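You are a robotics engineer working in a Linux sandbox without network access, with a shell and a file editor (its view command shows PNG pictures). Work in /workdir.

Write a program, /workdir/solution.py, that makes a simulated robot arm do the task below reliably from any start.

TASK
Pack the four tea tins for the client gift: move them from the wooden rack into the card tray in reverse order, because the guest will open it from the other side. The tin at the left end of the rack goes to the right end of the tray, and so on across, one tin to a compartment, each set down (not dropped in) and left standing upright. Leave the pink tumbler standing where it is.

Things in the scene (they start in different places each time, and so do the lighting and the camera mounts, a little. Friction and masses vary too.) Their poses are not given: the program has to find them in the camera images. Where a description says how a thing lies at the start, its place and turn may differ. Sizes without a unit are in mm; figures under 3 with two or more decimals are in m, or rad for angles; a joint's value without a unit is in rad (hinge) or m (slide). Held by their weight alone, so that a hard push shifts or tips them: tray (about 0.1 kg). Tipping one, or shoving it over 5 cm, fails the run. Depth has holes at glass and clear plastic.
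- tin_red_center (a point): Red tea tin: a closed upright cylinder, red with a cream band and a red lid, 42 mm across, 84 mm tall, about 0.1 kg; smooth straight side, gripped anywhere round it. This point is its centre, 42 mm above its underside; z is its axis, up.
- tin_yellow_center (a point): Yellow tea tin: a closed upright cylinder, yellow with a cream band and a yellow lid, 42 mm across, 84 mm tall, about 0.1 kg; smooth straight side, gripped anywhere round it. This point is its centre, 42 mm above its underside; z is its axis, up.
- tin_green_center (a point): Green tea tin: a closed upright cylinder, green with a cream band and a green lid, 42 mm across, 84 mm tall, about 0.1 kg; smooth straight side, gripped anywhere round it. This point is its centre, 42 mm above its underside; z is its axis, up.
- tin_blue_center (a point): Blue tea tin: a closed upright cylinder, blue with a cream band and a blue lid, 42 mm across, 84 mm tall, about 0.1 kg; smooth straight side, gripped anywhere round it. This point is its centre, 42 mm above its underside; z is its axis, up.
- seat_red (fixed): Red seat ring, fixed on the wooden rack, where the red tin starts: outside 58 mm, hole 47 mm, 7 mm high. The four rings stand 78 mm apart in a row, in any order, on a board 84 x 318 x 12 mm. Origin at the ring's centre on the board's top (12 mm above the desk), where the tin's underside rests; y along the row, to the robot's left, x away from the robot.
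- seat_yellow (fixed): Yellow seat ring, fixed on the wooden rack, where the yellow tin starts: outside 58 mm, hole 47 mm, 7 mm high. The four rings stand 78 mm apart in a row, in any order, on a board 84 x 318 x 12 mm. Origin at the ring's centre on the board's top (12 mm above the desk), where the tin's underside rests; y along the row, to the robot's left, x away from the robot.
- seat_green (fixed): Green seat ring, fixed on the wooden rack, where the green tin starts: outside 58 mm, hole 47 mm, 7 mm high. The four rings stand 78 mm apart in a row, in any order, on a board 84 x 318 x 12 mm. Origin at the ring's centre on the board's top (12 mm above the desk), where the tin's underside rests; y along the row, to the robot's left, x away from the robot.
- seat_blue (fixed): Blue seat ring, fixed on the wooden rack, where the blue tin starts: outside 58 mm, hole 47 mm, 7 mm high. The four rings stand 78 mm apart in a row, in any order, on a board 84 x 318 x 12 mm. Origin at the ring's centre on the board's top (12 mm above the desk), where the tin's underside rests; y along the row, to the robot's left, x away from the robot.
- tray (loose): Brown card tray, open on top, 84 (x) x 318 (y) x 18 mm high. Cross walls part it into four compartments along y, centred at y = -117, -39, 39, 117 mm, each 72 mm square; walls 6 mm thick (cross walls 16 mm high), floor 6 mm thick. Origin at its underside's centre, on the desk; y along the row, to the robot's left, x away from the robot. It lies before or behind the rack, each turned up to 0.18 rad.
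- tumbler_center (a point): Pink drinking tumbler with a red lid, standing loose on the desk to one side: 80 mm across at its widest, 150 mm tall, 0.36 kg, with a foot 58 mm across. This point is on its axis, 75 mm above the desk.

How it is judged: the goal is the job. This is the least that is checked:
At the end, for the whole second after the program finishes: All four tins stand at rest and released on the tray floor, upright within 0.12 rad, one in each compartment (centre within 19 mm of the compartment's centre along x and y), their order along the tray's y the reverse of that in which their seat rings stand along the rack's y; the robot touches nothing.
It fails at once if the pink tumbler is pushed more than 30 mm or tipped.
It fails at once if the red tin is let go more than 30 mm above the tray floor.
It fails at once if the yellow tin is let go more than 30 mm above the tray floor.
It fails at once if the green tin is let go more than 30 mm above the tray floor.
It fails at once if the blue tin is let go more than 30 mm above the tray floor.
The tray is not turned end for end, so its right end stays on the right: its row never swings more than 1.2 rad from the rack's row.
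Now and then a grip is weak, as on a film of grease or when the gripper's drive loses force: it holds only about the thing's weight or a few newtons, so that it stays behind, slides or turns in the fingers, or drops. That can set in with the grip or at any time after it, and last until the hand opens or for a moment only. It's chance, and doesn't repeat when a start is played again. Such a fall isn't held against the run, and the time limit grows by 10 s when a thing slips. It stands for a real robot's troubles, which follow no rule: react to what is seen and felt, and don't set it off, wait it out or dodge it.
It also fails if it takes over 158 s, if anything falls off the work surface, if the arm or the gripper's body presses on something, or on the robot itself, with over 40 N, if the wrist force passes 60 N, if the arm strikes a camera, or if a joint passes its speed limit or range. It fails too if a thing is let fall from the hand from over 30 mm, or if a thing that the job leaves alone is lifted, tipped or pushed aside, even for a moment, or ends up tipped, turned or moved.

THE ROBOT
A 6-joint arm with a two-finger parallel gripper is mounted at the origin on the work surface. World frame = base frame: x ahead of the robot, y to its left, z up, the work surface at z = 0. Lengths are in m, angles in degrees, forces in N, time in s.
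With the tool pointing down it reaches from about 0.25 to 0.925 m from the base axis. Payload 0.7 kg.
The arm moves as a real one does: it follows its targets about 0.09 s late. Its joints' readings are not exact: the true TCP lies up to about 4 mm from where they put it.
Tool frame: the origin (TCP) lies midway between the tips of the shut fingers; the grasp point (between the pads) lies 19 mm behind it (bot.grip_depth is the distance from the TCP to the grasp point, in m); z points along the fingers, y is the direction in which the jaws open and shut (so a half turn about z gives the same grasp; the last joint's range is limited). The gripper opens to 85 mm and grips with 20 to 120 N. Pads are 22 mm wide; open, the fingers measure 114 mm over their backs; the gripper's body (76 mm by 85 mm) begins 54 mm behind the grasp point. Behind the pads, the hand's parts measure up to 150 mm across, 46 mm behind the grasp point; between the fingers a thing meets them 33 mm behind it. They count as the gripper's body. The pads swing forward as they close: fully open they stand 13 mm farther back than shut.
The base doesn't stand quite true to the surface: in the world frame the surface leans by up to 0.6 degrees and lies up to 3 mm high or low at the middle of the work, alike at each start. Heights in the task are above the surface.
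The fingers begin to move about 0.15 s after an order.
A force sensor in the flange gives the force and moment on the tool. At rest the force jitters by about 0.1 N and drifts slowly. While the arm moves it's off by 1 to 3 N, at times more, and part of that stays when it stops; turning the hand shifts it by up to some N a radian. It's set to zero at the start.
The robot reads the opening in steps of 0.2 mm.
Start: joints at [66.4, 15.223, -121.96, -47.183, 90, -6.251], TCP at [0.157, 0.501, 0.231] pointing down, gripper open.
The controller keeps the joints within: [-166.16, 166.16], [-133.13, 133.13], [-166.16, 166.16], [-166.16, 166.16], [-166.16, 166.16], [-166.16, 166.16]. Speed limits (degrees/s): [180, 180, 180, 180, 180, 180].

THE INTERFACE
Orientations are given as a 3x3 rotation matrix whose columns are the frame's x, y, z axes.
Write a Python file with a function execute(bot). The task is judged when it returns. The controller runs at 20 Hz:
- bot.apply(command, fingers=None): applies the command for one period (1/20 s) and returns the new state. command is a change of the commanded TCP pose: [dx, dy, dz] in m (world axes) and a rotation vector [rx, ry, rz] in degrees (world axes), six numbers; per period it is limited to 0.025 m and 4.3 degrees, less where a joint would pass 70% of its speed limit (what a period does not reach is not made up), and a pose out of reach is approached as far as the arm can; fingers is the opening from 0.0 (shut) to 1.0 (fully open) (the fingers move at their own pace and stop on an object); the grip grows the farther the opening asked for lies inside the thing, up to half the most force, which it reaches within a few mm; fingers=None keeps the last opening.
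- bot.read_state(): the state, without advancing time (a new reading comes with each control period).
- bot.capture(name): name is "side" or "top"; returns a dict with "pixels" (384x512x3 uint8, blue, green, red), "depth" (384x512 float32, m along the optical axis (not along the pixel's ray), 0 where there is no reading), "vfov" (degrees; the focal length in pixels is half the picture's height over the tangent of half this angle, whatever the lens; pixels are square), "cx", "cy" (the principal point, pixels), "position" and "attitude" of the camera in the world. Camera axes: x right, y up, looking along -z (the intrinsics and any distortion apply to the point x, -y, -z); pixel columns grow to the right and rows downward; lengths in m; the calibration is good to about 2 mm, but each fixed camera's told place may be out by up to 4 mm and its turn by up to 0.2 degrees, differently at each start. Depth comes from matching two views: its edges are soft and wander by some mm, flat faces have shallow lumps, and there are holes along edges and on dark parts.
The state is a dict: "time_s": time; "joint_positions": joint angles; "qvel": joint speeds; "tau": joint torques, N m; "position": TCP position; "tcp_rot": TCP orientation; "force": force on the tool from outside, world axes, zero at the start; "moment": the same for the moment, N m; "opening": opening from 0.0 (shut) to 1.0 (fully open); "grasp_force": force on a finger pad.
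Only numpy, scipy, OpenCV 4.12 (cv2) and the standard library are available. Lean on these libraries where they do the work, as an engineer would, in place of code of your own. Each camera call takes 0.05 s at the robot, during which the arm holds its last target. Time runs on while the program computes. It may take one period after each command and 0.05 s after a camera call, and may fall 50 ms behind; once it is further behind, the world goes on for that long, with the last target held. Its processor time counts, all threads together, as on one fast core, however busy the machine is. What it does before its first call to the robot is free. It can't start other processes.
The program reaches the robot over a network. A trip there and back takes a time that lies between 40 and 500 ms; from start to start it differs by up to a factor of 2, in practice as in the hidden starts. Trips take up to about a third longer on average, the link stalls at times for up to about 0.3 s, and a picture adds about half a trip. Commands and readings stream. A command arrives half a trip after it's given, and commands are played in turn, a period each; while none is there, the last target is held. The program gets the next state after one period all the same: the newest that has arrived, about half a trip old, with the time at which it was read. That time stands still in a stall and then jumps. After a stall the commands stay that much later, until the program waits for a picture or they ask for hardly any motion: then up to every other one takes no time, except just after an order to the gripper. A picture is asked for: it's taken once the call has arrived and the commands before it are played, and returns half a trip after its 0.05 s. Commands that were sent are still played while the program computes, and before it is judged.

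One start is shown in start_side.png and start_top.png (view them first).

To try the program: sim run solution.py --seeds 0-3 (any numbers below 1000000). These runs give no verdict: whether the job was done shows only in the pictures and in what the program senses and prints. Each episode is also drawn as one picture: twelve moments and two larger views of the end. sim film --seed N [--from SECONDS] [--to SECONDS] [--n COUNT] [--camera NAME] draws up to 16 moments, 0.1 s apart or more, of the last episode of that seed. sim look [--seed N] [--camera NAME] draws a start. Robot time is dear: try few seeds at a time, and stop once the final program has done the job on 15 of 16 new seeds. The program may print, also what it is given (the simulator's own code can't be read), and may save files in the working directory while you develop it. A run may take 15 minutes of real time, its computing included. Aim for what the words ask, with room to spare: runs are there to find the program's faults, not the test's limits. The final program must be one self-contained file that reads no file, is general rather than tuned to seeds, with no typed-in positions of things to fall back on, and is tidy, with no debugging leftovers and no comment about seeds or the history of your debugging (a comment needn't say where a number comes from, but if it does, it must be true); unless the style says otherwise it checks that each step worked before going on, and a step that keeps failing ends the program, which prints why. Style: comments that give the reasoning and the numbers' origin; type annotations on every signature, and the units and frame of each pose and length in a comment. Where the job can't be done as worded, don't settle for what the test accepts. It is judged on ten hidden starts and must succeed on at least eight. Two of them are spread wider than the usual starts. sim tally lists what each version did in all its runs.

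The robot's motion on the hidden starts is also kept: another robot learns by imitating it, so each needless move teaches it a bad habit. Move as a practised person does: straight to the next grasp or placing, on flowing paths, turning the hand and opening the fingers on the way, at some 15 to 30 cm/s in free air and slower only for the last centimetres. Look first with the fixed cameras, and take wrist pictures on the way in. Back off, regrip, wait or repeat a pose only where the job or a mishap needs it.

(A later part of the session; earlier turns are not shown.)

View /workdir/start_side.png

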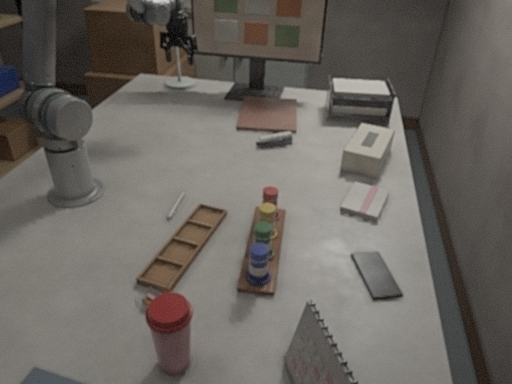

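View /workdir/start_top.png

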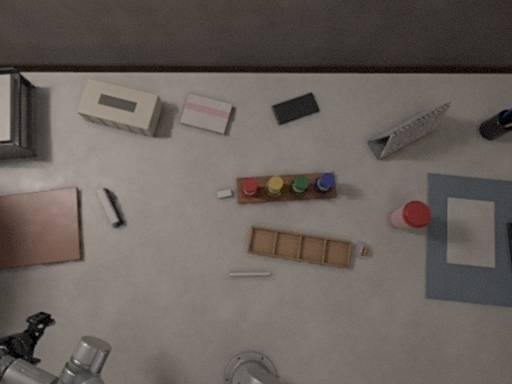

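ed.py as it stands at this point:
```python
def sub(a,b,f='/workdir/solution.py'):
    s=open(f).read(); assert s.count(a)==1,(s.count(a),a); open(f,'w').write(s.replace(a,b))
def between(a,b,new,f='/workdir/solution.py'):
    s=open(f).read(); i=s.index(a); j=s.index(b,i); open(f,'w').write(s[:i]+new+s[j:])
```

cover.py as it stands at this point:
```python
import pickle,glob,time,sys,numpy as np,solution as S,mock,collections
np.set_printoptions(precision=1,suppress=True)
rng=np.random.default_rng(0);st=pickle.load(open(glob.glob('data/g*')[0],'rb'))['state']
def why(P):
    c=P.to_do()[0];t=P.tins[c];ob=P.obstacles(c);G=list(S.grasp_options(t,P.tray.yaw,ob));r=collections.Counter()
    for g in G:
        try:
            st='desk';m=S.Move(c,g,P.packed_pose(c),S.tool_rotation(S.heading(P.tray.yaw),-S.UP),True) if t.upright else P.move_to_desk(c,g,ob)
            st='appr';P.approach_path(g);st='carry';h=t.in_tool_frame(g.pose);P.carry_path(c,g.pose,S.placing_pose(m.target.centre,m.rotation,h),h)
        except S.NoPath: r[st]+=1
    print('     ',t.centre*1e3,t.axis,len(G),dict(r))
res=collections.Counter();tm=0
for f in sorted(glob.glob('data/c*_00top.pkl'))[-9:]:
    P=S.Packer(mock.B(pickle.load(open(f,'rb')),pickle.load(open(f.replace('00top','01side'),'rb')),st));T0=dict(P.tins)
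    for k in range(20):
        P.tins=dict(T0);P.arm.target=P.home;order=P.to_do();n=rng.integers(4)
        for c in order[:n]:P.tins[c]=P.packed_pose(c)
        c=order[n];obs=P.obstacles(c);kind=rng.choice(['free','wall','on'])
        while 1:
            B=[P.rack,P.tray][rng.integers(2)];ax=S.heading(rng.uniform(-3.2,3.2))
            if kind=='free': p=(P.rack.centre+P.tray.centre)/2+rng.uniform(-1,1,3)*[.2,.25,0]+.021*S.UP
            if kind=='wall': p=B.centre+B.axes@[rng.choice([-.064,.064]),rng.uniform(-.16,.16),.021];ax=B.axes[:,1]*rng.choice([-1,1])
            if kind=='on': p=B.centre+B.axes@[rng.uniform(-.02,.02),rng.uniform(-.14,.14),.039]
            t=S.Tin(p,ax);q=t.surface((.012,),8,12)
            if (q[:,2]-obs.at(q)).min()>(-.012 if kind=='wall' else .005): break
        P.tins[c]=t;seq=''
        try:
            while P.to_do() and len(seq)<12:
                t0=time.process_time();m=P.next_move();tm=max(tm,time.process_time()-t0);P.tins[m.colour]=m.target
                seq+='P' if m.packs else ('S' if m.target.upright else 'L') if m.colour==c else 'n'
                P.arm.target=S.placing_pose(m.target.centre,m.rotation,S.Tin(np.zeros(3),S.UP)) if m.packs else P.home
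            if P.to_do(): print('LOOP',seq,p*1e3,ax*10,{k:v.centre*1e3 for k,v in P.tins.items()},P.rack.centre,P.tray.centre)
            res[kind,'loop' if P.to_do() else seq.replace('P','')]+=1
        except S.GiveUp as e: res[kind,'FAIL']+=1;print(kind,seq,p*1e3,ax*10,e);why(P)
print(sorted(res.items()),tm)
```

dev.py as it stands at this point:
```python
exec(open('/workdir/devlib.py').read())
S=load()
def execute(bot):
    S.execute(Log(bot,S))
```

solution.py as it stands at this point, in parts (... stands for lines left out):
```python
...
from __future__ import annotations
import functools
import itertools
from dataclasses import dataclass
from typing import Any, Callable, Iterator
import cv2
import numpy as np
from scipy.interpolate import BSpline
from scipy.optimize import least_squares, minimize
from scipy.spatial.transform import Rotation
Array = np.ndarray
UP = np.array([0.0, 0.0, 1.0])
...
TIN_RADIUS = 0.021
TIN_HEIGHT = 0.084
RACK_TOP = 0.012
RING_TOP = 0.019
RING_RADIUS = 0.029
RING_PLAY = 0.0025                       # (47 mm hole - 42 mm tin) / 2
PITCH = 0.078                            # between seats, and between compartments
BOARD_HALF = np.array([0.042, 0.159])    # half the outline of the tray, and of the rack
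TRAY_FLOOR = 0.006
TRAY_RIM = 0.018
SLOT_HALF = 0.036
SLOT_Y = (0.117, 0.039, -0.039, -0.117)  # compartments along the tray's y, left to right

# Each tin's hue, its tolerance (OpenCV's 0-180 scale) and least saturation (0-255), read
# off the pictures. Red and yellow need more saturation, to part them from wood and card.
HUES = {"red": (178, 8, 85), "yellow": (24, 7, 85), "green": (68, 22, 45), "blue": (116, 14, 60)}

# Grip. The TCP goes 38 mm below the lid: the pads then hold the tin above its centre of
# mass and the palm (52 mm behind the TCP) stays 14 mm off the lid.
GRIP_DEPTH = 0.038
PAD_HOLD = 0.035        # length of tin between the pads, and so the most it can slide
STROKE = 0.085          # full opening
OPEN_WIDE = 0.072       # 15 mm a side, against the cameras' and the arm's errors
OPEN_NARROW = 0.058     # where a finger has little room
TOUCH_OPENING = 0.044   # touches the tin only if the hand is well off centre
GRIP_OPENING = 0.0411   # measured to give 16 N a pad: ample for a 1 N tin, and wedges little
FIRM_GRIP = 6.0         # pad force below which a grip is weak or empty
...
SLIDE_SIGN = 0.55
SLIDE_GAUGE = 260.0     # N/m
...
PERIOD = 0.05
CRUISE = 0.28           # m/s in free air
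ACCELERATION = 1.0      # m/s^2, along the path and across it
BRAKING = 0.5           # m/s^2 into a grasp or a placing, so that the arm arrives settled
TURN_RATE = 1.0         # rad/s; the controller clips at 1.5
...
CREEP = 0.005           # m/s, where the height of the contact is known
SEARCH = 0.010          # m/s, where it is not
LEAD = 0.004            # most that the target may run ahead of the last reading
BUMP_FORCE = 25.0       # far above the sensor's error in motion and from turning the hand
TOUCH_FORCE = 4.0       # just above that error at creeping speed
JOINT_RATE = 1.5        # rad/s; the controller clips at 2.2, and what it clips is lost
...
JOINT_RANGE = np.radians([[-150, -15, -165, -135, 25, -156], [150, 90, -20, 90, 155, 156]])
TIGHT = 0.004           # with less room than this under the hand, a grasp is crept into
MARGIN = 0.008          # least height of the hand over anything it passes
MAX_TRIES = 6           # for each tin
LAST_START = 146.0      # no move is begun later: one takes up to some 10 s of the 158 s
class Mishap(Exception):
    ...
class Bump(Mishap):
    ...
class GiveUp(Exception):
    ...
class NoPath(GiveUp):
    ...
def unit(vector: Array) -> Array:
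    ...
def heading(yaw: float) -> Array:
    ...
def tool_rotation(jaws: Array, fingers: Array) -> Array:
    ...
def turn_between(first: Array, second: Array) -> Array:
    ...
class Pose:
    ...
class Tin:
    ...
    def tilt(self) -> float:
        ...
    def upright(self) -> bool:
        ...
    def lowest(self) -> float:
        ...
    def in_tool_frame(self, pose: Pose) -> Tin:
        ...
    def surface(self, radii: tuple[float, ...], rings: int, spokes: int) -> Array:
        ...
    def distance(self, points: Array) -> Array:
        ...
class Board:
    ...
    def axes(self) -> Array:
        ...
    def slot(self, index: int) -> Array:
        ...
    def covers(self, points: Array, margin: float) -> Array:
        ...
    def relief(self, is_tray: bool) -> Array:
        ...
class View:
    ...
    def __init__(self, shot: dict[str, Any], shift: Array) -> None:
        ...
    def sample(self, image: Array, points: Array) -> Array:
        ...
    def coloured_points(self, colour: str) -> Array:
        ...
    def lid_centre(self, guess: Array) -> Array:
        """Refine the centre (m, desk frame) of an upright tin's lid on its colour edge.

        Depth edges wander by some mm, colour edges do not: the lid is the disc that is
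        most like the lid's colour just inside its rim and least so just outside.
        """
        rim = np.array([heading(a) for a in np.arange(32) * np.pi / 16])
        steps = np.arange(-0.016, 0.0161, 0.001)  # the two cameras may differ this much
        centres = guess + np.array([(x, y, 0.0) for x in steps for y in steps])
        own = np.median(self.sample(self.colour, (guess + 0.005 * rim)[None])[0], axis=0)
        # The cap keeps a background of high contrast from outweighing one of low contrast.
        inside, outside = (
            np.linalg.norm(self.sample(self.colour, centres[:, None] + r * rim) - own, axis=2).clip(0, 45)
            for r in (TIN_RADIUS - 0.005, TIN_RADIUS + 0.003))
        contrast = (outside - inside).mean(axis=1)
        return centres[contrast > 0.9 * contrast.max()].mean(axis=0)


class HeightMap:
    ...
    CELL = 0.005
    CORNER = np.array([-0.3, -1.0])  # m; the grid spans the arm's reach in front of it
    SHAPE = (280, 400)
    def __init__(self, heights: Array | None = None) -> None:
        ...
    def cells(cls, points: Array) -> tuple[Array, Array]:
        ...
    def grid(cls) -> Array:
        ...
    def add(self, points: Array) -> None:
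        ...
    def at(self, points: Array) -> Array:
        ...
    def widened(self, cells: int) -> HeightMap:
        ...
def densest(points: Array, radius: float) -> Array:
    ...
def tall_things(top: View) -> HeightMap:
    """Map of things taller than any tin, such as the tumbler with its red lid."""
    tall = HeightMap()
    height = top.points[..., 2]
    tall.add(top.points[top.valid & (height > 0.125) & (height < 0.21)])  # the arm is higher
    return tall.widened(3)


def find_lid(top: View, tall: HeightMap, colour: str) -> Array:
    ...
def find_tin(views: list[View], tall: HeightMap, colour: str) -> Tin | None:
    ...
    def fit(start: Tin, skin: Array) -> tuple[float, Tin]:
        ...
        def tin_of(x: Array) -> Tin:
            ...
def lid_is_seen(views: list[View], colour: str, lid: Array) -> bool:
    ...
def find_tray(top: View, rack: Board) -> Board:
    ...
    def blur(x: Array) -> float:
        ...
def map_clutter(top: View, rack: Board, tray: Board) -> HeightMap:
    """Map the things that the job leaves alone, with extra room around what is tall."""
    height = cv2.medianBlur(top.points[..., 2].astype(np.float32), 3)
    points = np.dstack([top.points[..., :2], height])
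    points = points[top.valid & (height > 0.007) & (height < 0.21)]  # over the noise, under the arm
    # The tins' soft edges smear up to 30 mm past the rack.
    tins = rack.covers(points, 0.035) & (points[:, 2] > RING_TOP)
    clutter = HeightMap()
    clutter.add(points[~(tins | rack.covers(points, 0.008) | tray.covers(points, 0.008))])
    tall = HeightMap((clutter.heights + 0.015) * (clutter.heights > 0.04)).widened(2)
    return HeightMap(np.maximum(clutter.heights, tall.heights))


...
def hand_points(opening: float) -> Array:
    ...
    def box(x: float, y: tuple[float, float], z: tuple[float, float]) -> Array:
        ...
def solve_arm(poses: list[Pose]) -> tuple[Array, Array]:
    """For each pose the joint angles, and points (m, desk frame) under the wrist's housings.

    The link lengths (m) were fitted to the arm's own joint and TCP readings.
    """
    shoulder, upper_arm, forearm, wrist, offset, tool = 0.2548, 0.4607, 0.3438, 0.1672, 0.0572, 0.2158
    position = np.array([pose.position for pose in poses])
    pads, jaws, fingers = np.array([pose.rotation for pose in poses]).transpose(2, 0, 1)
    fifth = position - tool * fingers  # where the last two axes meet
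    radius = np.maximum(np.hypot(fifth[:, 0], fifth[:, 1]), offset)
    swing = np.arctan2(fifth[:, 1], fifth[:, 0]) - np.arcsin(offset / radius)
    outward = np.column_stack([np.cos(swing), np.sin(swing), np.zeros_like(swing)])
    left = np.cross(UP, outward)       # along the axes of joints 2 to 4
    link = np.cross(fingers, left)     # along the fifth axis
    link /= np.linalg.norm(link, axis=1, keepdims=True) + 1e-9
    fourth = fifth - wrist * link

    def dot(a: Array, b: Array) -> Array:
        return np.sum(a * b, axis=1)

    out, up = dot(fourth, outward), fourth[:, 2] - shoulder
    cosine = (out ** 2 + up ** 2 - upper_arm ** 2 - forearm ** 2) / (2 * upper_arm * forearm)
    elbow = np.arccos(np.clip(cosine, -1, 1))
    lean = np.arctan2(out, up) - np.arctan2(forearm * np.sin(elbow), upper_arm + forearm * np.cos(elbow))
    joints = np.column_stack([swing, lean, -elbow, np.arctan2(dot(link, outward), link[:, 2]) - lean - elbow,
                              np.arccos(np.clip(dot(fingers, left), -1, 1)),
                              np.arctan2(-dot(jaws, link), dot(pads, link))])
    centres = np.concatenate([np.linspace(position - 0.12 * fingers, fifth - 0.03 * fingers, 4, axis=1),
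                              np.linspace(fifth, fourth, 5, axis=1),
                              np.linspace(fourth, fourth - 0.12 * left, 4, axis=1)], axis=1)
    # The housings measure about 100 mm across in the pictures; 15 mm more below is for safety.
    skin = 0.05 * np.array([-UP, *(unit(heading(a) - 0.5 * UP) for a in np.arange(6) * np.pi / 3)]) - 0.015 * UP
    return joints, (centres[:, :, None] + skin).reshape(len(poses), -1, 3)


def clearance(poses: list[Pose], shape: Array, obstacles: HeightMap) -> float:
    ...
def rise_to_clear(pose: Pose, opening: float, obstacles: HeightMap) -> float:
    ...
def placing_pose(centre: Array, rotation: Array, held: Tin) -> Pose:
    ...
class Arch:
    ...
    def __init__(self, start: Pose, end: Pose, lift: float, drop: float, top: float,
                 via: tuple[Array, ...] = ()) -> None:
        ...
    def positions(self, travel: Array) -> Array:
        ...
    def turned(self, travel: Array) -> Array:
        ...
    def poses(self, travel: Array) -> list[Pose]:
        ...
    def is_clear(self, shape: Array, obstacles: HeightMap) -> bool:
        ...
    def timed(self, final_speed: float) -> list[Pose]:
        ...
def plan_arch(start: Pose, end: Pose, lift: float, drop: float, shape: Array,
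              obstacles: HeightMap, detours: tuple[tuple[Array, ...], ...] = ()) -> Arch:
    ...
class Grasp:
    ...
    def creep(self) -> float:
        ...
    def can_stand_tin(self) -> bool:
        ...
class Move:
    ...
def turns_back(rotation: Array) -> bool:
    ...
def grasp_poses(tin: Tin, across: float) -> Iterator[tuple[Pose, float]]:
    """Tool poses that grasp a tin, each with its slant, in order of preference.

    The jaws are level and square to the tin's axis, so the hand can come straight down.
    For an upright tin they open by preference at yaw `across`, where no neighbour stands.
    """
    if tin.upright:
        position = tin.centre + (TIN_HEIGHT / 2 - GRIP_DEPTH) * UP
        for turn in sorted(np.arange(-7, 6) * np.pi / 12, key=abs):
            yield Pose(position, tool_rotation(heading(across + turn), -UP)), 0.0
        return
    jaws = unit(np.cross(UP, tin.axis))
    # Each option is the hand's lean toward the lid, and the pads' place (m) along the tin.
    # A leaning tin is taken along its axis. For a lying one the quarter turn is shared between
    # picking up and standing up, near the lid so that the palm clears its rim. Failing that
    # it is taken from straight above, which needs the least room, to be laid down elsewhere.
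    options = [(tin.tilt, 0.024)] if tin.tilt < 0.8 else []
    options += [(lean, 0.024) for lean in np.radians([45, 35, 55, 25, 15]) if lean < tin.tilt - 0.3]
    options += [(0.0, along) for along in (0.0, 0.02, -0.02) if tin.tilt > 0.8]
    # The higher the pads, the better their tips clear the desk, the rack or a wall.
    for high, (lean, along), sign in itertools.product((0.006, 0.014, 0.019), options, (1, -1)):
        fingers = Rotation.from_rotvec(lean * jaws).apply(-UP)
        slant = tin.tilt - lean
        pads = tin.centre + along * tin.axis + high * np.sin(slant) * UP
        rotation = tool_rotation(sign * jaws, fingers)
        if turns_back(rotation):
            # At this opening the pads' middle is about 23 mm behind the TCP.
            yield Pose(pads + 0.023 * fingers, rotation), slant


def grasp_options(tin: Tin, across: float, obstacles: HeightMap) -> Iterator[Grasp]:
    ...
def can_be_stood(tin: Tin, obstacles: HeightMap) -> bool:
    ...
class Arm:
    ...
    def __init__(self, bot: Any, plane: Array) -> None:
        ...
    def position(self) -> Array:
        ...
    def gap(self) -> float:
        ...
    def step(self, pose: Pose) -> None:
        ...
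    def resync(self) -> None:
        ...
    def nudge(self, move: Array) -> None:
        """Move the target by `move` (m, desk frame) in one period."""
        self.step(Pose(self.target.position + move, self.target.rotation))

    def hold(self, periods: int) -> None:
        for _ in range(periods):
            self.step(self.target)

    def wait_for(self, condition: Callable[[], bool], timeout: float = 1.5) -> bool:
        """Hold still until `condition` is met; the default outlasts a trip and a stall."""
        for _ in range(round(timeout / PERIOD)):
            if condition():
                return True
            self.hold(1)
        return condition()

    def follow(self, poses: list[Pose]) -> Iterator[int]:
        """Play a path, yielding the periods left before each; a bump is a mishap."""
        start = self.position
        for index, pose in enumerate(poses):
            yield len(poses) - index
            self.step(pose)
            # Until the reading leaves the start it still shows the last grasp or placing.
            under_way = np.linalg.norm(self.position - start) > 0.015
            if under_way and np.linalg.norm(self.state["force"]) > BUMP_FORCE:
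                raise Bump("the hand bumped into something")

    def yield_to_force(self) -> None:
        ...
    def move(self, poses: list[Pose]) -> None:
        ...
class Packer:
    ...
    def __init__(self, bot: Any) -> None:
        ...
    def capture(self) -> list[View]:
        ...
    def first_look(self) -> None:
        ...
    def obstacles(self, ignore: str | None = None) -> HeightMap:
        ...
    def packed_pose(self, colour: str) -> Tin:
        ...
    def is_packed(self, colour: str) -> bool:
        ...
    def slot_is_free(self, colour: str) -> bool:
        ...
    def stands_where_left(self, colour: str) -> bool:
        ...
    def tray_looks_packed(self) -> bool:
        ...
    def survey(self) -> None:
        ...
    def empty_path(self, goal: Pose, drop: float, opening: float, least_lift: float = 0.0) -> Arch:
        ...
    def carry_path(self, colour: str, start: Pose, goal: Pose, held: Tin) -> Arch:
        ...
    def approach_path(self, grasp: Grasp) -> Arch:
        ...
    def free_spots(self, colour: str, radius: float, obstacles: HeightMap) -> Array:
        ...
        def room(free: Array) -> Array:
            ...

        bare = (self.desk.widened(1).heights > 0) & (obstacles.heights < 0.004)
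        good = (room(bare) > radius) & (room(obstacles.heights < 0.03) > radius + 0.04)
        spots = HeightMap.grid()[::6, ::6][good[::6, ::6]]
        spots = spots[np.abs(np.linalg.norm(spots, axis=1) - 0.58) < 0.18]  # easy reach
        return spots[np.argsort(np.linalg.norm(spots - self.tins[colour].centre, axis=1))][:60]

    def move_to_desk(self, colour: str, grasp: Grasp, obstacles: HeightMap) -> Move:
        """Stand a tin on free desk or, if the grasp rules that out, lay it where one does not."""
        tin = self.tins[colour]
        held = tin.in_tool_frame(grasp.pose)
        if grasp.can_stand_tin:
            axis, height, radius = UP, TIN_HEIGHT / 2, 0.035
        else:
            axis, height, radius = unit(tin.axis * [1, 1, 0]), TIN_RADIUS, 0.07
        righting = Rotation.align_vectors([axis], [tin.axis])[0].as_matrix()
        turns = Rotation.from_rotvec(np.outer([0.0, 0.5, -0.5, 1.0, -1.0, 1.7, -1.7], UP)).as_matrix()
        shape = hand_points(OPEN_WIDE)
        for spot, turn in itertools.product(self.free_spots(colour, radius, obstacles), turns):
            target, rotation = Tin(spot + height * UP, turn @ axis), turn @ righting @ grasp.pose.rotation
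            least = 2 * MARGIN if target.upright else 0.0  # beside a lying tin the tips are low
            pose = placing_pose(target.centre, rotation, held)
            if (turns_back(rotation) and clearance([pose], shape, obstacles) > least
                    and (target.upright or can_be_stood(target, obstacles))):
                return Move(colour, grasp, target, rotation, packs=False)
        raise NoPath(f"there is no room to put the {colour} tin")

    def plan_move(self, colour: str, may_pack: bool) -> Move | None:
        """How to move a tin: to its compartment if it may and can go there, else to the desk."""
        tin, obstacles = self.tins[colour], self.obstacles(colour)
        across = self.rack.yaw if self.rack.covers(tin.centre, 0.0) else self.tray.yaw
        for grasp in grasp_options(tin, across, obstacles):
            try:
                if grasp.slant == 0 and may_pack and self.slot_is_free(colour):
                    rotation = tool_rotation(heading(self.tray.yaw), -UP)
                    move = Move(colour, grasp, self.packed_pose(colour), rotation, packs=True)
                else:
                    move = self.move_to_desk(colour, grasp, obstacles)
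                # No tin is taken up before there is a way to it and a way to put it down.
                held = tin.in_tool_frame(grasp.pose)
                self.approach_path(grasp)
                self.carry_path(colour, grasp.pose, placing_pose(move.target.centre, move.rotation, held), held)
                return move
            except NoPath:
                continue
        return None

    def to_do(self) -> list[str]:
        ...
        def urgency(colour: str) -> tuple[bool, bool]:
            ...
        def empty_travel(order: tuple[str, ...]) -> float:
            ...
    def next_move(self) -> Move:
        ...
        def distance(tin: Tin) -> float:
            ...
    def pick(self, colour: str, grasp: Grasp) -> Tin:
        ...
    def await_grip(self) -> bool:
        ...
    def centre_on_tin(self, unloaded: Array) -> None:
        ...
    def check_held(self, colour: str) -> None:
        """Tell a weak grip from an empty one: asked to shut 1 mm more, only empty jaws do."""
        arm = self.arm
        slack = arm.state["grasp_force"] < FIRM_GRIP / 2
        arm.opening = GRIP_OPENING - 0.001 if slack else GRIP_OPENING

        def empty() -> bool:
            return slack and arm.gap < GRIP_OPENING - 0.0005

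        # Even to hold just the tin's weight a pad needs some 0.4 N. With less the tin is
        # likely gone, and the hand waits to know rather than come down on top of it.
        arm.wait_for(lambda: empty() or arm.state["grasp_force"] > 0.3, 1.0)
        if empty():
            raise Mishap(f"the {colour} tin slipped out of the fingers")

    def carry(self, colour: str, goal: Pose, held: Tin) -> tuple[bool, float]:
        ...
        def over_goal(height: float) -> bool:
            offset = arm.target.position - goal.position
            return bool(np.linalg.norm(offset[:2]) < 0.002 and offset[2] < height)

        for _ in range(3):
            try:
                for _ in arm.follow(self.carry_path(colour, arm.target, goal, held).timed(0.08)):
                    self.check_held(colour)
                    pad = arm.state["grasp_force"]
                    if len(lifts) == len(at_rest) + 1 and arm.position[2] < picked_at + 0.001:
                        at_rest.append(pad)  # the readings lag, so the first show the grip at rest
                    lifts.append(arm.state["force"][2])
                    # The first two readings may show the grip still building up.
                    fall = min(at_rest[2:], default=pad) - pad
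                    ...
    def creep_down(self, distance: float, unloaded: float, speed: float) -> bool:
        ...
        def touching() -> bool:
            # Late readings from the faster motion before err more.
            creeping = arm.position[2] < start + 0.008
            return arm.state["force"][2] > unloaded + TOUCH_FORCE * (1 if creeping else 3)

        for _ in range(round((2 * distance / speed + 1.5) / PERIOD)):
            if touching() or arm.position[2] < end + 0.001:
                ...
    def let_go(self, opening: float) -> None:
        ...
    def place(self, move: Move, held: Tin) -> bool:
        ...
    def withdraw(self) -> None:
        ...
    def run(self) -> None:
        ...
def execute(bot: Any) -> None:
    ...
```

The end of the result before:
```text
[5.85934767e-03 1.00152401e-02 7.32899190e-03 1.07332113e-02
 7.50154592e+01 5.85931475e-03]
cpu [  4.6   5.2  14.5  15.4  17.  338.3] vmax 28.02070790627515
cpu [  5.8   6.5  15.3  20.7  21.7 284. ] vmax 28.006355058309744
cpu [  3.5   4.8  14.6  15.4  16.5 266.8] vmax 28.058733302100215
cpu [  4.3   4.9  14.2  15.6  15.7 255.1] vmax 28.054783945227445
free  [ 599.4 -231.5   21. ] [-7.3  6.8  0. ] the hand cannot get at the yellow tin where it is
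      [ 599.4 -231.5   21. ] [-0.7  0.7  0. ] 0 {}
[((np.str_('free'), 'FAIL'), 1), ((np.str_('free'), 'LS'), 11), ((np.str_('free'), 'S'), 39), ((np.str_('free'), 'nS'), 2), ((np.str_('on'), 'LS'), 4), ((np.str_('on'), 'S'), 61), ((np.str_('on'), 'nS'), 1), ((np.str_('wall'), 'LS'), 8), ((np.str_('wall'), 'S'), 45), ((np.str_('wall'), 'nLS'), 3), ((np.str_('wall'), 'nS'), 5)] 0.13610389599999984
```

```bash
cd /workdir; python3 - <<'E'
from ed import *
sub("np.clip(dot(fingers, left), -1, 1)","np.clip(-dot(fingers, left), -1, 1)")
E
sim run dev.py --seeds 20-27 > out.txt; grep -v 'centre\|\[  0.   0. 100.\]\|pick\|place .* True\|drawn' out.txt | cut -c1-150; grep 'centre' out.txt | awk 'NR%5==0' | cut -c1-80
```

```text
seed 20: ran (26.2 s, 0.39 s of it while the program computed)
  peaks (forces smoothed over 0.04 s; joint_speed as a share of its limit): {'wrist_N': 18.81, 'joint_speed': 0.34}
  printed:
    log 32070757660
       creep True touch at -0.5 mm, cmd -3.3 grip 15.7
       creep True touch at 0.5 mm, cmd -2.3 grip 15.1
       creep True touch at -0.0 mm, cmd -2.8 grip 15.1
       creep True touch at 1.0 mm, cmd -1.8 grip 15.1
    22.9-24.0 withdraw  None
    24.0-24.0 tray_looks_packed  True
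    Done: all four tins are seen upright in their compartments.
seed 21: ran (26.62 s, 0.28 s of it while the program computed)
  peaks (forces smoothed over 0.04 s; joint_speed as a share of its limit): {'wrist_N': 12.74, 'joint_speed': 0.28}
  printed:
    log 31984972423
       creep True touch at -0.6 mm, cmd -3.8 grip 16.4
       creep True touch at -1.3 mm, cmd -4.0 grip 16.4
       creep True touch at -1.0 mm, cmd -3.3 grip 15.9
       creep True touch at -1.3 mm, cmd -4.5 grip 16.5
    23.3-24.4 withdraw  None
    24.4-24.4 tray_looks_packed  True
    Done: all four tins are seen upright in their compartments.
seed 22: ran (28.97 s, 0.28 s of it while the program computed)
  peaks (forces smoothed over 0.04 s; joint_speed as a share of its limit): {'wrist_N': 23.08, 'joint_speed': 0.28}
  printed:
    log 32010557349
       creep True touch at -0.2 mm, cmd -3.5 grip 15.4
       creep True touch at 0.1 mm, cmd -3.0 grip 15.3
       creep True touch at -0.0 mm, cmd -3.3 grip 15.4
       creep True touch at -0.1 mm, cmd -3.3 grip 15.1
    25.1-26.3 withdraw  None
    26.3-26.3 tray_looks_packed  True
    Done: all four tins are seen upright in their compartments.
seed 23: ran (27.82 s, 0.43 s of it while the program computed)
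  peaks (forces smoothed over 0.04 s; joint_speed as a share of its limit): {'wrist_N': 15.91, 'joint_speed': 0.26}
  printed:
    log 32079772987
       creep True touch at -0.7 mm, cmd -4.4 grip 17.1
       creep True touch at -1.0 mm, cmd -4.0 grip 16.2
       creep True touch at -0.6 mm, cmd -3.5 grip 16.0
       creep True touch at -1.1 mm, cmd -4.3 grip 16.1
    24.3-25.4 withdraw  None
    25.4-25.4 tray_looks_packed  True
    Done: all four tins are seen upright in their compartments.
seed 24: ran (27.34 s, 0.21 s of it while the program computed)
  peaks (forces smoothed over 0.04 s; joint_speed as a share of its limit): {'wrist_N': 23.34, 'joint_speed': 0.31}
  printed:
    log 59950365715
       creep True touch at -0.1 mm, cmd -3.0 grip 16.8
       creep True touch at 0.3 mm, cmd -1.5 grip 17.0
       creep True touch at 0.0 mm, cmd -3.0 grip 16.7
       creep True touch at 0.2 mm, cmd -3.5 grip 16.5
    23.6-24.7 withdraw  None
    24.7-24.7 tray_looks_packed  True
    Done: all four tins are seen upright in their compartments.
seed 25: ran (28.72 s, 0.17 s of it while the program computed)
  peaks (forces smoothed over 0.04 s; joint_speed as a share of its limit): {'wrist_N': 14.14, 'joint_speed': 0.27}
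  printed:
    log 60762027930
       creep True touch at -1.1 mm, cmd -4.0 grip 16.4
       creep True touch at -0.6 mm, cmd -4.3 grip 16.2
       creep True touch at -0.9 mm, cmd -4.3 grip 16.2
       creep True touch at -0.4 mm, cmd -4.0 grip 16.3
    25.0-26.2 withdraw  None
    26.2-26.2 tray_looks_packed  True
    Done: all four tins are seen upright in their compartments.
seed 26: ran (27.92 s, 0.45 s of it while the program computed)
  peaks (forces smoothed over 0.04 s; joint_speed as a share of its limit): {'wrist_N': 10.98, 'joint_speed': 0.29}
  printed:
    log 62463344586
       creep True touch at -0.9 mm, cmd -3.8 grip 16.5
       creep True touch at -1.2 mm, cmd -4.0 grip 16.3
       creep True touch at -1.1 mm, cmd -4.3 grip 16.2
       creep True touch at -1.3 mm, cmd -4.3 grip 16.2
    24.5-25.6 withdraw  None
    25.6-25.6 tray_looks_packed  True
    Done: all four tins are seen upright in their compartments.
seed 27: ran (27.86 s, 0.48 s of it while the program computed)
  peaks (forces smoothed over 0.04 s; joint_speed as a share of its limit): {'wrist_N': 23.97, 'joint_speed': 0.34}
  printed:
    log 63513847571
       creep True touch at -0.9 mm, cmd -3.8 grip 18.8
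       creep True touch at 0.4 mm, cmd -2.8 grip 16.7
       creep True touch at -0.4 mm, cmd -3.8 grip 16.6
       creep True touch at 0.0 mm, cmd -3.0 grip 16.4
    24.3-25.4 withdraw  None
    25.4-25.4 tray_looks_packed  True
    Done: all four tins are seen upright in their compartments.
8 run
       centre push [-0.5 -0.   1.6] bias [0. 0. 0.] grip 12.6
       centre push [-0.5  0.   3. ] bias [-5.3  0.9  0. ] grip 13.6
       centre push [-0.6 -0.2  2. ] bias [0. 0. 0.] grip 14.6
       centre push [-1.5  0.7  4.8] bias [-3.1  0.4 -0. ] grip 15.3
       centre push [-0.9 -0.1  2.2] bias [0. 0. 0.] grip 15.4
       centre push [0.4 1.  1.1] bias [0. 0. 0.] grip 15.5
       centre push [-0.3  0.1  4.9] bias [0. 0. 0.] grip 15.3
       centre push [0.6 0.6 1.9] bias [-3.1  0.2  0. ] grip 13.7
```

```bash
cd /workdir; python3 - <<'E'
from ed import *
sub("contrast > 0.9 * contrast.max()]","contrast >= contrast.max() - 0.1 * abs(contrast.max())]")
sub("min(at_rest[2:], default=pad) - pad","min(at_rest[2:] or at_rest[-1:]) - pad")
between('''    def wait_for''','''    def follow''','''    def wait_for(self, condition: Callable[[], bool], timeout: float = 2.0) -> bool:
        """Hold still until `condition` is met, for at most `timeout` (s) of readings.

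        The readings' clock stands still while the link stalls, so a stall is not a timeout.
        """
        deadline = self.state["time_s"] + timeout
        while not condition() and self.state["time_s"] < deadline:
            self.hold(1)
        return condition()

''')
sub('''> 0.3, 1.0)''','''> 0.3)''')
sub('''            # Late readings from the faster motion before err more.
            creeping = arm.position[2] < start + 0.008
            return arm.state["force"][2] > unloaded + TOUCH_FORCE * (1 if creeping else 3)

        for _ in range(round((2 * distance / speed + 1.5) / PERIOD)):
''','''            # Higher up, where a false alarm would drop the tin, ask for a clearer touch.
            low = arm.position[2] < end + 0.015
            return arm.state["force"][2] > unloaded + TOUCH_FORCE * (1.0 if low else 2.25)

        # Even on a slow link, LEAD a trip makes well over 2 mm/s.
        for _ in range(round((distance / 0.002 + 1.0) / PERIOD)):
''')
sub('''    points = points[top.valid & (height > 0.007) & (height < 0.21)]  # over the noise, under the arm
''','''    # Leave out the depth noise, and the arm with the blended pixels along its edges.
    arm = cv2.dilate((top.valid & (height > ARM_HEIGHT)).astype(np.uint8), np.ones((7, 7), np.uint8))
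    points = points[top.valid & (height > 0.007) & (arm == 0)]
''')
sub("(height < 0.21)])  # the arm is higher","(height < ARM_HEIGHT)])")
sub('''# Each tin's hue''','''ARM_HEIGHT = 0.21                        # at the start the hand hangs higher than this

# Each tin's hue''')
E
cat > chk.py <<'E'
import pickle,glob,numpy as np,solution as S,mock,cv2
st=pickle.load(open(glob.glob('data/g*')[0],'rb'))['state'];seen=set();ims=[]
for f in sorted(glob.glob('data/c*_00top.pkl')):
    t=pickle.load(open(f,'rb'))
    if t['position'][0] in seen: continue
    seen.add(t['position'][0]);P=S.Packer(mock.B(t,pickle.load(open(f.replace('00top','01side'),'rb')),st));ob=P.obstacles()
    g=S.HeightMap.grid()[P.clutter.heights>.13]
    d=min(np.linalg.norm(g-B.slot(i)*[1,1,0],axis=1).min() for B in(P.rack,P.tray) for i in(0,3))
    print('rack %.2f %.2f %.2f tray %.2f %.2f %.2f'%(*P.rack.centre[:2],P.rack.yaw,*P.tray.centre[:2],P.tray.yaw),'home %.3f tall %.3f'%(S.clearance([P.home],S.hand_points(.085),ob),d),np.round(P.shifts['top']*1e3,1))
    if len(ims)<4: ims.append(cv2.resize(cv2.applyColorMap(np.clip(ob.heights/.22*255,0,255).astype('u1'),cv2.COLORMAP_TURBO)[::-1,::-1],None,fx=1.8,fy=1.8))
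cv2.imwrite('v1.png',np.vstack([np.hstack(ims[:2]),np.hstack(ims[2:])]))
E
python3 chk.py
cat > t_y.py <<'E'
# Grips an end tin with the jaws along the row, to feel the hand-eye error in that direction.
exec(open('/workdir/devlib.py').read())
S=load()
def execute(bot):
    P=S.Packer(Log(bot,S));c=max(P.tins,key=lambda c:P.tins[c].centre[1]);t=P.tins[c]
    pose=S.Pose(t.centre+.004*S.UP,S.tool_rotation(S.heading(P.rack.yaw-np.pi/2),-S.UP))
    P.pick(c,S.Grasp(pose,.066,.02,0.));P.let_go(.06)
E
sim run t_y.py --seeds 20-24 | grep 'seed.*ran\|centre\|peaks'
```

View /workdir/v1.png

```text
rack 0.62 0.09 -0.08 tray 0.46 0.18 -0.17 home 0.232 tall 0.115 [-0.2  0.8  0. ]
rack 0.49 0.04 -0.18 tray 0.68 0.11 -0.13 home 0.232 tall 0.303 [ 3.2 -1.5  0. ]
rack 0.42 -0.15 -0.13 tray 0.60 -0.14 0.12 home 0.232 tall 0.158 [-2.1  1.   0. ]
rack 0.66 0.08 0.10 tray 0.48 -0.04 0.15 home 0.234 tall 0.279 [-4.2  0.6  0. ]
rack 0.53 0.08 -0.16 tray 0.71 0.13 -0.14 home 0.234 tall 0.235 [-2.1 -4.7  0. ]
rack 0.68 0.03 0.05 tray 0.49 -0.12 0.12 home 0.230 tall 0.158 [-0.1 -0.5  0. ]
rack 0.63 -0.00 0.01 tray 0.45 0.06 0.18 home 0.232 tall 0.233 [ 2.3 -3.   0. ]
rack 0.46 0.07 -0.14 tray 0.64 0.09 -0.10 home 0.233 tall 0.317 [-1.5 -3.1  0. ]
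rack 0.46 -0.05 -0.19 tray 0.65 0.07 0.08 home 0.231 tall 0.278 [-1.8 -2.1  0. ]
rack 0.57 0.05 0.16 tray 0.40 0.17 -0.02 home 0.236 tall 0.067 [ 3.7 -2.7  0. ]
rack 0.67 0.05 0.01 tray 0.48 0.01 -0.15 home 0.238 tall 0.323 [ 1.5 -5.   0. ]
rack 0.51 -0.18 -0.04 tray 0.68 -0.11 0.11 home 0.235 tall 0.075 [2.1 0.3 0. ]
rack 0.50 -0.03 0.08 tray 0.69 0.04 -0.12 home 0.234 tall 0.300 [ 2.6 -0.9  0. ]
rack 0.65 0.09 -0.06 tray 0.46 0.00 -0.11 home 0.236 tall 0.276 [ 0.1 -0.   0. ]
rack 0.65 0.03 0.03 tray 0.47 -0.03 -0.12 home 0.235 tall 0.233 [1.  1.5 0. ]
rack 0.47 -0.16 -0.16 tray 0.66 -0.08 -0.17 home 0.234 tall 0.131 [1.4 0.7 0. ]
rack 0.47 0.05 -0.15 tray 0.65 0.03 -0.12 home 0.236 tall 0.218 [-0.2 -3.   0. ]
rack 0.51 0.03 -0.04 tray 0.71 0.09 -0.06 home 0.235 tall 0.332 [ 3.2 -0.6  0. ]
rack 0.51 0.07 0.11 tray 0.71 -0.06 -0.05 home 0.235 tall 0.224 [ 0.6 -0.7  0. ]
rack 0.65 -0.02 -0.10 tray 0.47 0.01 0.12 home 0.235 tall 0.246 [-0.8  1.4  0. ]
seed 20: ran (6.82 s, 0.47 s of it while the program computed)
  peaks (forces smoothed over 0.04 s; joint_speed as a share of its limit): {'wrist_N': 10.17, 'joint_speed': 0.18}
       centre push [0.1 1.5 1.4] bias [0. 0. 0.] grip 2.3
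       centre push [-0.3  6.6  7.7] bias [-0.   3.8  0. ] grip 39.5
seed 21: ran (6.11 s, 0.23 s of it while the program computed)
  peaks (forces smoothed over 0.04 s; joint_speed as a share of its limit): {'wrist_N': 1.08, 'joint_speed': 0.18}
       centre push [-0.1  0.1  0.2] bias [0. 0. 0.] grip 0.0
       centre push [-0.1 -0.1  2.6] bias [0. 0. 0.] grip 11.7
seed 22: ran (7.47 s, 0.42 s of it while the program computed)
  peaks (forces smoothed over 0.04 s; joint_speed as a share of its limit): {'wrist_N': 5.72, 'joint_speed': 0.18}
       centre push [ 0.2 -0.3  0.1] bias [0. 0. 0.] grip 0.1
       centre push [-0.   4.   3.5] bias [-0.2  3.3  0. ] grip 16.1
seed 23: ran (6.48 s, 0.28 s of it while the program computed)
  peaks (forces smoothed over 0.04 s; joint_speed as a share of its limit): {'wrist_N': 9.59, 'joint_speed': 0.22}
       centre push [-0.3  3.3  2.5] bias [ 0.7  5.4 -0. ] grip 2.0
       centre push [0.3 5.5 6.1] bias [ 0.7  5.3 -0. ] grip 20.3
seed 24: ran (6.94 s, 0.19 s of it while the program computed)
  peaks (forces smoothed over 0.04 s; joint_speed as a share of its limit): {'wrist_N': 1.61, 'joint_speed': 0.18}
       centre push [ 0.1 -0.2  0.2] bias [0. 0. 0.] grip 0.0
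       centre push [-0.4  0.5  2. ] bias [0. 0. 0.] grip 12.0
```

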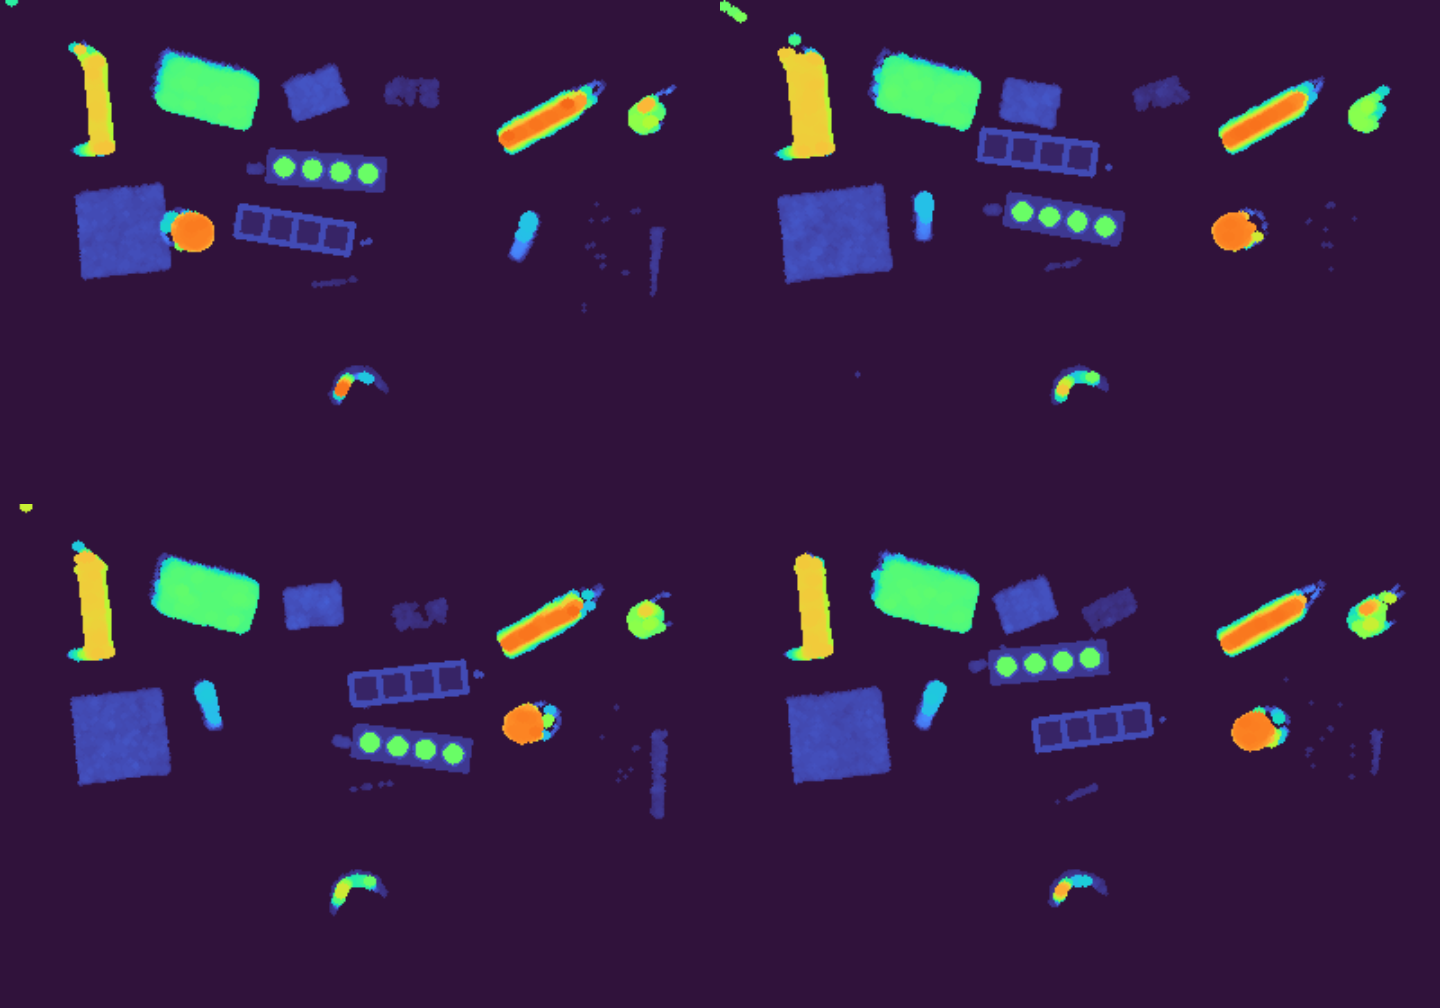

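```bash
cd /workdir; python3 - <<'E'
from ed import *
sub('''        position = tin.centre + (TIN_HEIGHT / 2 - GRIP_DEPTH) * UP
        for turn in sorted(np.arange(-7, 6) * np.pi / 12, key=abs):
            yield Pose(position, tool_rotation(heading(across + turn), -UP)), 0.0
        return
''','''        pads = tin.centre + (TIN_HEIGHT / 2 - GRIP_DEPTH + PAD_BACK) * UP
        # Leaning the hand along the row gains 25 mm of room from a tall thing at its end.
        for turn, lean in itertools.product(sorted(np.arange(-7, 6) * np.pi / 12, key=abs), (0.0, 0.3, -0.3)):
            jaws = heading(across + turn)
            fingers = Rotation.from_rotvec(lean * jaws).apply(-UP)
            yield Pose(pads + PAD_BACK * fingers, tool_rotation(jaws, fingers)), abs(lean)
        return
''')
sub('''            # At this opening the pads' middle is about 23 mm behind the TCP.
            yield Pose(pads + 0.023 * fingers''','''            yield Pose(pads + PAD_BACK * fingers''')
sub('''STROKE = ''','''PAD_BACK = 0.023        # from the TCP back to the pads' middle: 19 mm, and their swing
STROKE = ''')
sub('''                if grasp.slant == 0 and may_pack and self.slot_is_free(colour):
                    rotation = tool_rotation(heading(self.tray.yaw), -UP)
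                    move = Move(colour, grasp, self.packed_pose(colour), rotation, packs=True)
                else:
''','''                # With much slant the hand would not fit between the tins in the tray.
                if grasp.slant < 0.35 and may_pack and self.slot_is_free(colour):
                    move = self.move_to_tray(colour, grasp, obstacles)
                else:
''')
sub('''    def move_to_desk(''','''    def move_to_tray(self, colour: str, grasp: Grasp, obstacles: HeightMap) -> Move:
        """Stand a tin in its compartment, with the jaws across the row."""
        held = self.tins[colour].in_tool_frame(grasp.pose)
        rotation = Rotation.align_vectors([UP, heading(self.tray.yaw)], [held.axis, [0, 1, 0]])[0].as_matrix()
        target = self.packed_pose(colour)
        if clearance([placing_pose(target.centre, rotation, held)], hand_points(OPEN_WIDE), obstacles) < TIGHT:
            raise NoPath(f"there is no room for the hand at the {colour} tin's compartment")
        return Move(colour, grasp, target, rotation, packs=True)

    def move_to_desk(''')
E
cat > near.py <<'E'
import pickle,glob,numpy as np,solution as S,mock
st=pickle.load(open(glob.glob('data/g*')[0],'rb'))['state']
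f=sorted(glob.glob('data/c32070757660_00top.pkl'))[0]
for B in('rack','tray'):
  for d in(.07,.055,.045,.035,.028):
    b=mock.B(pickle.load(open(f,'rb')),pickle.load(open(f.replace('00top','01side'),'rb')),st);P=S.Packer(b);b.dz=P.arm.plane@[*P.tray.centre[:2],1]
    bb=getattr(P,B);c=bb.slot(0)+bb.axes[:,1]*(d+.04);P.clutter.heights[np.linalg.norm((S.HeightMap.grid()-c)[...,:2],axis=2)<.05]=.165
    o=[]
    try:
        while P.to_do() and len(o)<8:
            m=P.next_move();P.tries[m.colour]+=1;P.place(m,P.pick(m.colour,m.grasp));o.append((round(float(m.grasp.slant),1),m.packs))
        P.withdraw()
    except S.GiveUp as e: o.append(str(e))
    print(B,d,o)
E
export OMP_NUM_THREADS=1 OPENBLAS_NUM_THREADS=1; python3 mock.py | grep cpu; python3 near.py;  python3 cover.py | cut -c1-400
cat > t_lean.py <<'E'
# Forces the leaning grasp on every tin.
exec(open('/workdir/devlib.py').read())
S=load()
def execute(bot):
    gp=S.grasp_poses
    def g(t,a):
        o=list(gp(t,a));return o[1+int(t.centre[1]*13)%2:] if t.upright else o
    S.grasp_poses=g;S.execute(Log(bot,S))
E
sim run t_lean.py --seeds 28
```

```text
cpu [  5.8   6.1  19.1  20.5  21.3 348.8] vmax 28.02070790627515
cpu [  5.7   6.7  17.8  17.8  21.6 333.2] vmax 28.006355058309744
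cpu [  4.    6.   18.1  19.   19.1 306.4] vmax 28.058733302100215
cpu [  5.8   6.9  19.7  20.5  20.9 317.6] vmax 28.054783945227445
rack 0.07 [(0.0, True), (0.0, True), (0.0, True), (0.0, True)]
rack 0.055 [(0.3, True), (0.0, True), (0.0, True), (0.0, True)]
rack 0.045 [(0.3, True), (0.0, True), (0.0, True), (0.0, True)]
rack 0.035 [(0.0, True), (0.0, True), 'the hand cannot get at the green tin where it is']
rack 0.028 [(0.0, True), (0.0, True), 'the hand cannot get at the green tin where it is']
tray 0.07 [(0.0, True), (0.0, True), (0.0, True), (0.0, True)]
tray 0.055 [(0.0, True), (0.0, True), (0.0, True), (0.0, True)]
tray 0.045 [(0.0, True), (0.0, True), (0.0, True), (0.3, True)]
tray 0.035 [(0.0, True), (0.0, True), (0.0, True), 'the hand cannot get at the blue tin where it is']
tray 0.028 [(0.0, True), (0.0, True), (0.0, True), 'the hand cannot get at the blue tin where it is']
[((np.str_('free'), 'LS'), 8), ((np.str_('free'), 'S'), 40), ((np.str_('on'), 'LS'), 8), ((np.str_('on'), 'S'), 51), ((np.str_('on'), 'nS'), 1), ((np.str_('wall'), 'LS'), 10), ((np.str_('wall'), 'S'), 51), ((np.str_('wall'), 'nLS'), 6), ((np.str_('wall'), 'nS'), 5)] 0.1440650699999999
seed 28: ran (31.98 s, 0.38 s of it while the program computed)
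  peaks (forces smoothed over 0.04 s; joint_speed as a share of its limit): {'wrist_N': 14.34, 'joint_speed': 0.36}
  printed:
    log 747706392
       centre push [-0.5  0.7 -0.4] bias [0. 0. 0.] grip 0.0
       centre push [-2.8  0.1  3.6] bias [0. 0. 0.] grip 12.2
    0.9-4.5 pick green [-8.5 -0.   3.3]
       creep True touch at -1.6 mm, cmd -4.3 grip 16.5
    4.5-8.1 place green True
       centre push [-1.4 -0.2  3.5] bias [0. 0. 0.] grip 13.5
    8.1-10.6 pick red [-8.1 -0.   4.1]
       creep True touch at -1.0 mm, cmd -4.0 grip 16.1
    10.6-13.4 place red True
       centre push [-6.8 -0.4 12.1] bias [-3.3  0.6 -0. ] grip 24.2
    13.4-15.8 pick yellow [-9.   0.   3.7]
    Mishap: the yellow tin slipped out of the fingers.
    16.6-17.4 withdraw  None
    17.4-18.2 stands_where_left yellow True
       centre push [-0.2  0.2  4.3] bias [-3.3  0.6 -0. ] grip 14.0
    18.2-19.9 pick yellow [-9.2 -0.   4. ]
       creep True touch at -4.7 mm, cmd -7.0 grip 16.6
    19.9-23.2 place yellow True
       centre push [-0.2 -1.1  4.6] bias [-3.3  0.6 -0. ] grip 13.9
    23.2-25.6 pick blue [ 8.3 -0.   4.2]
       creep True touch at -0.9 mm, cmd -3.8 grip 16.6
    25.6-28.7 place blue True
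    28.7-29.9 withdraw  None
    29.9-29.9 tray_looks_packed  True
    Done: all four tins are seen upright in their compartments.
seed 28 drawn, picture: /workdir/pics/film_38_28.png
1 run
```

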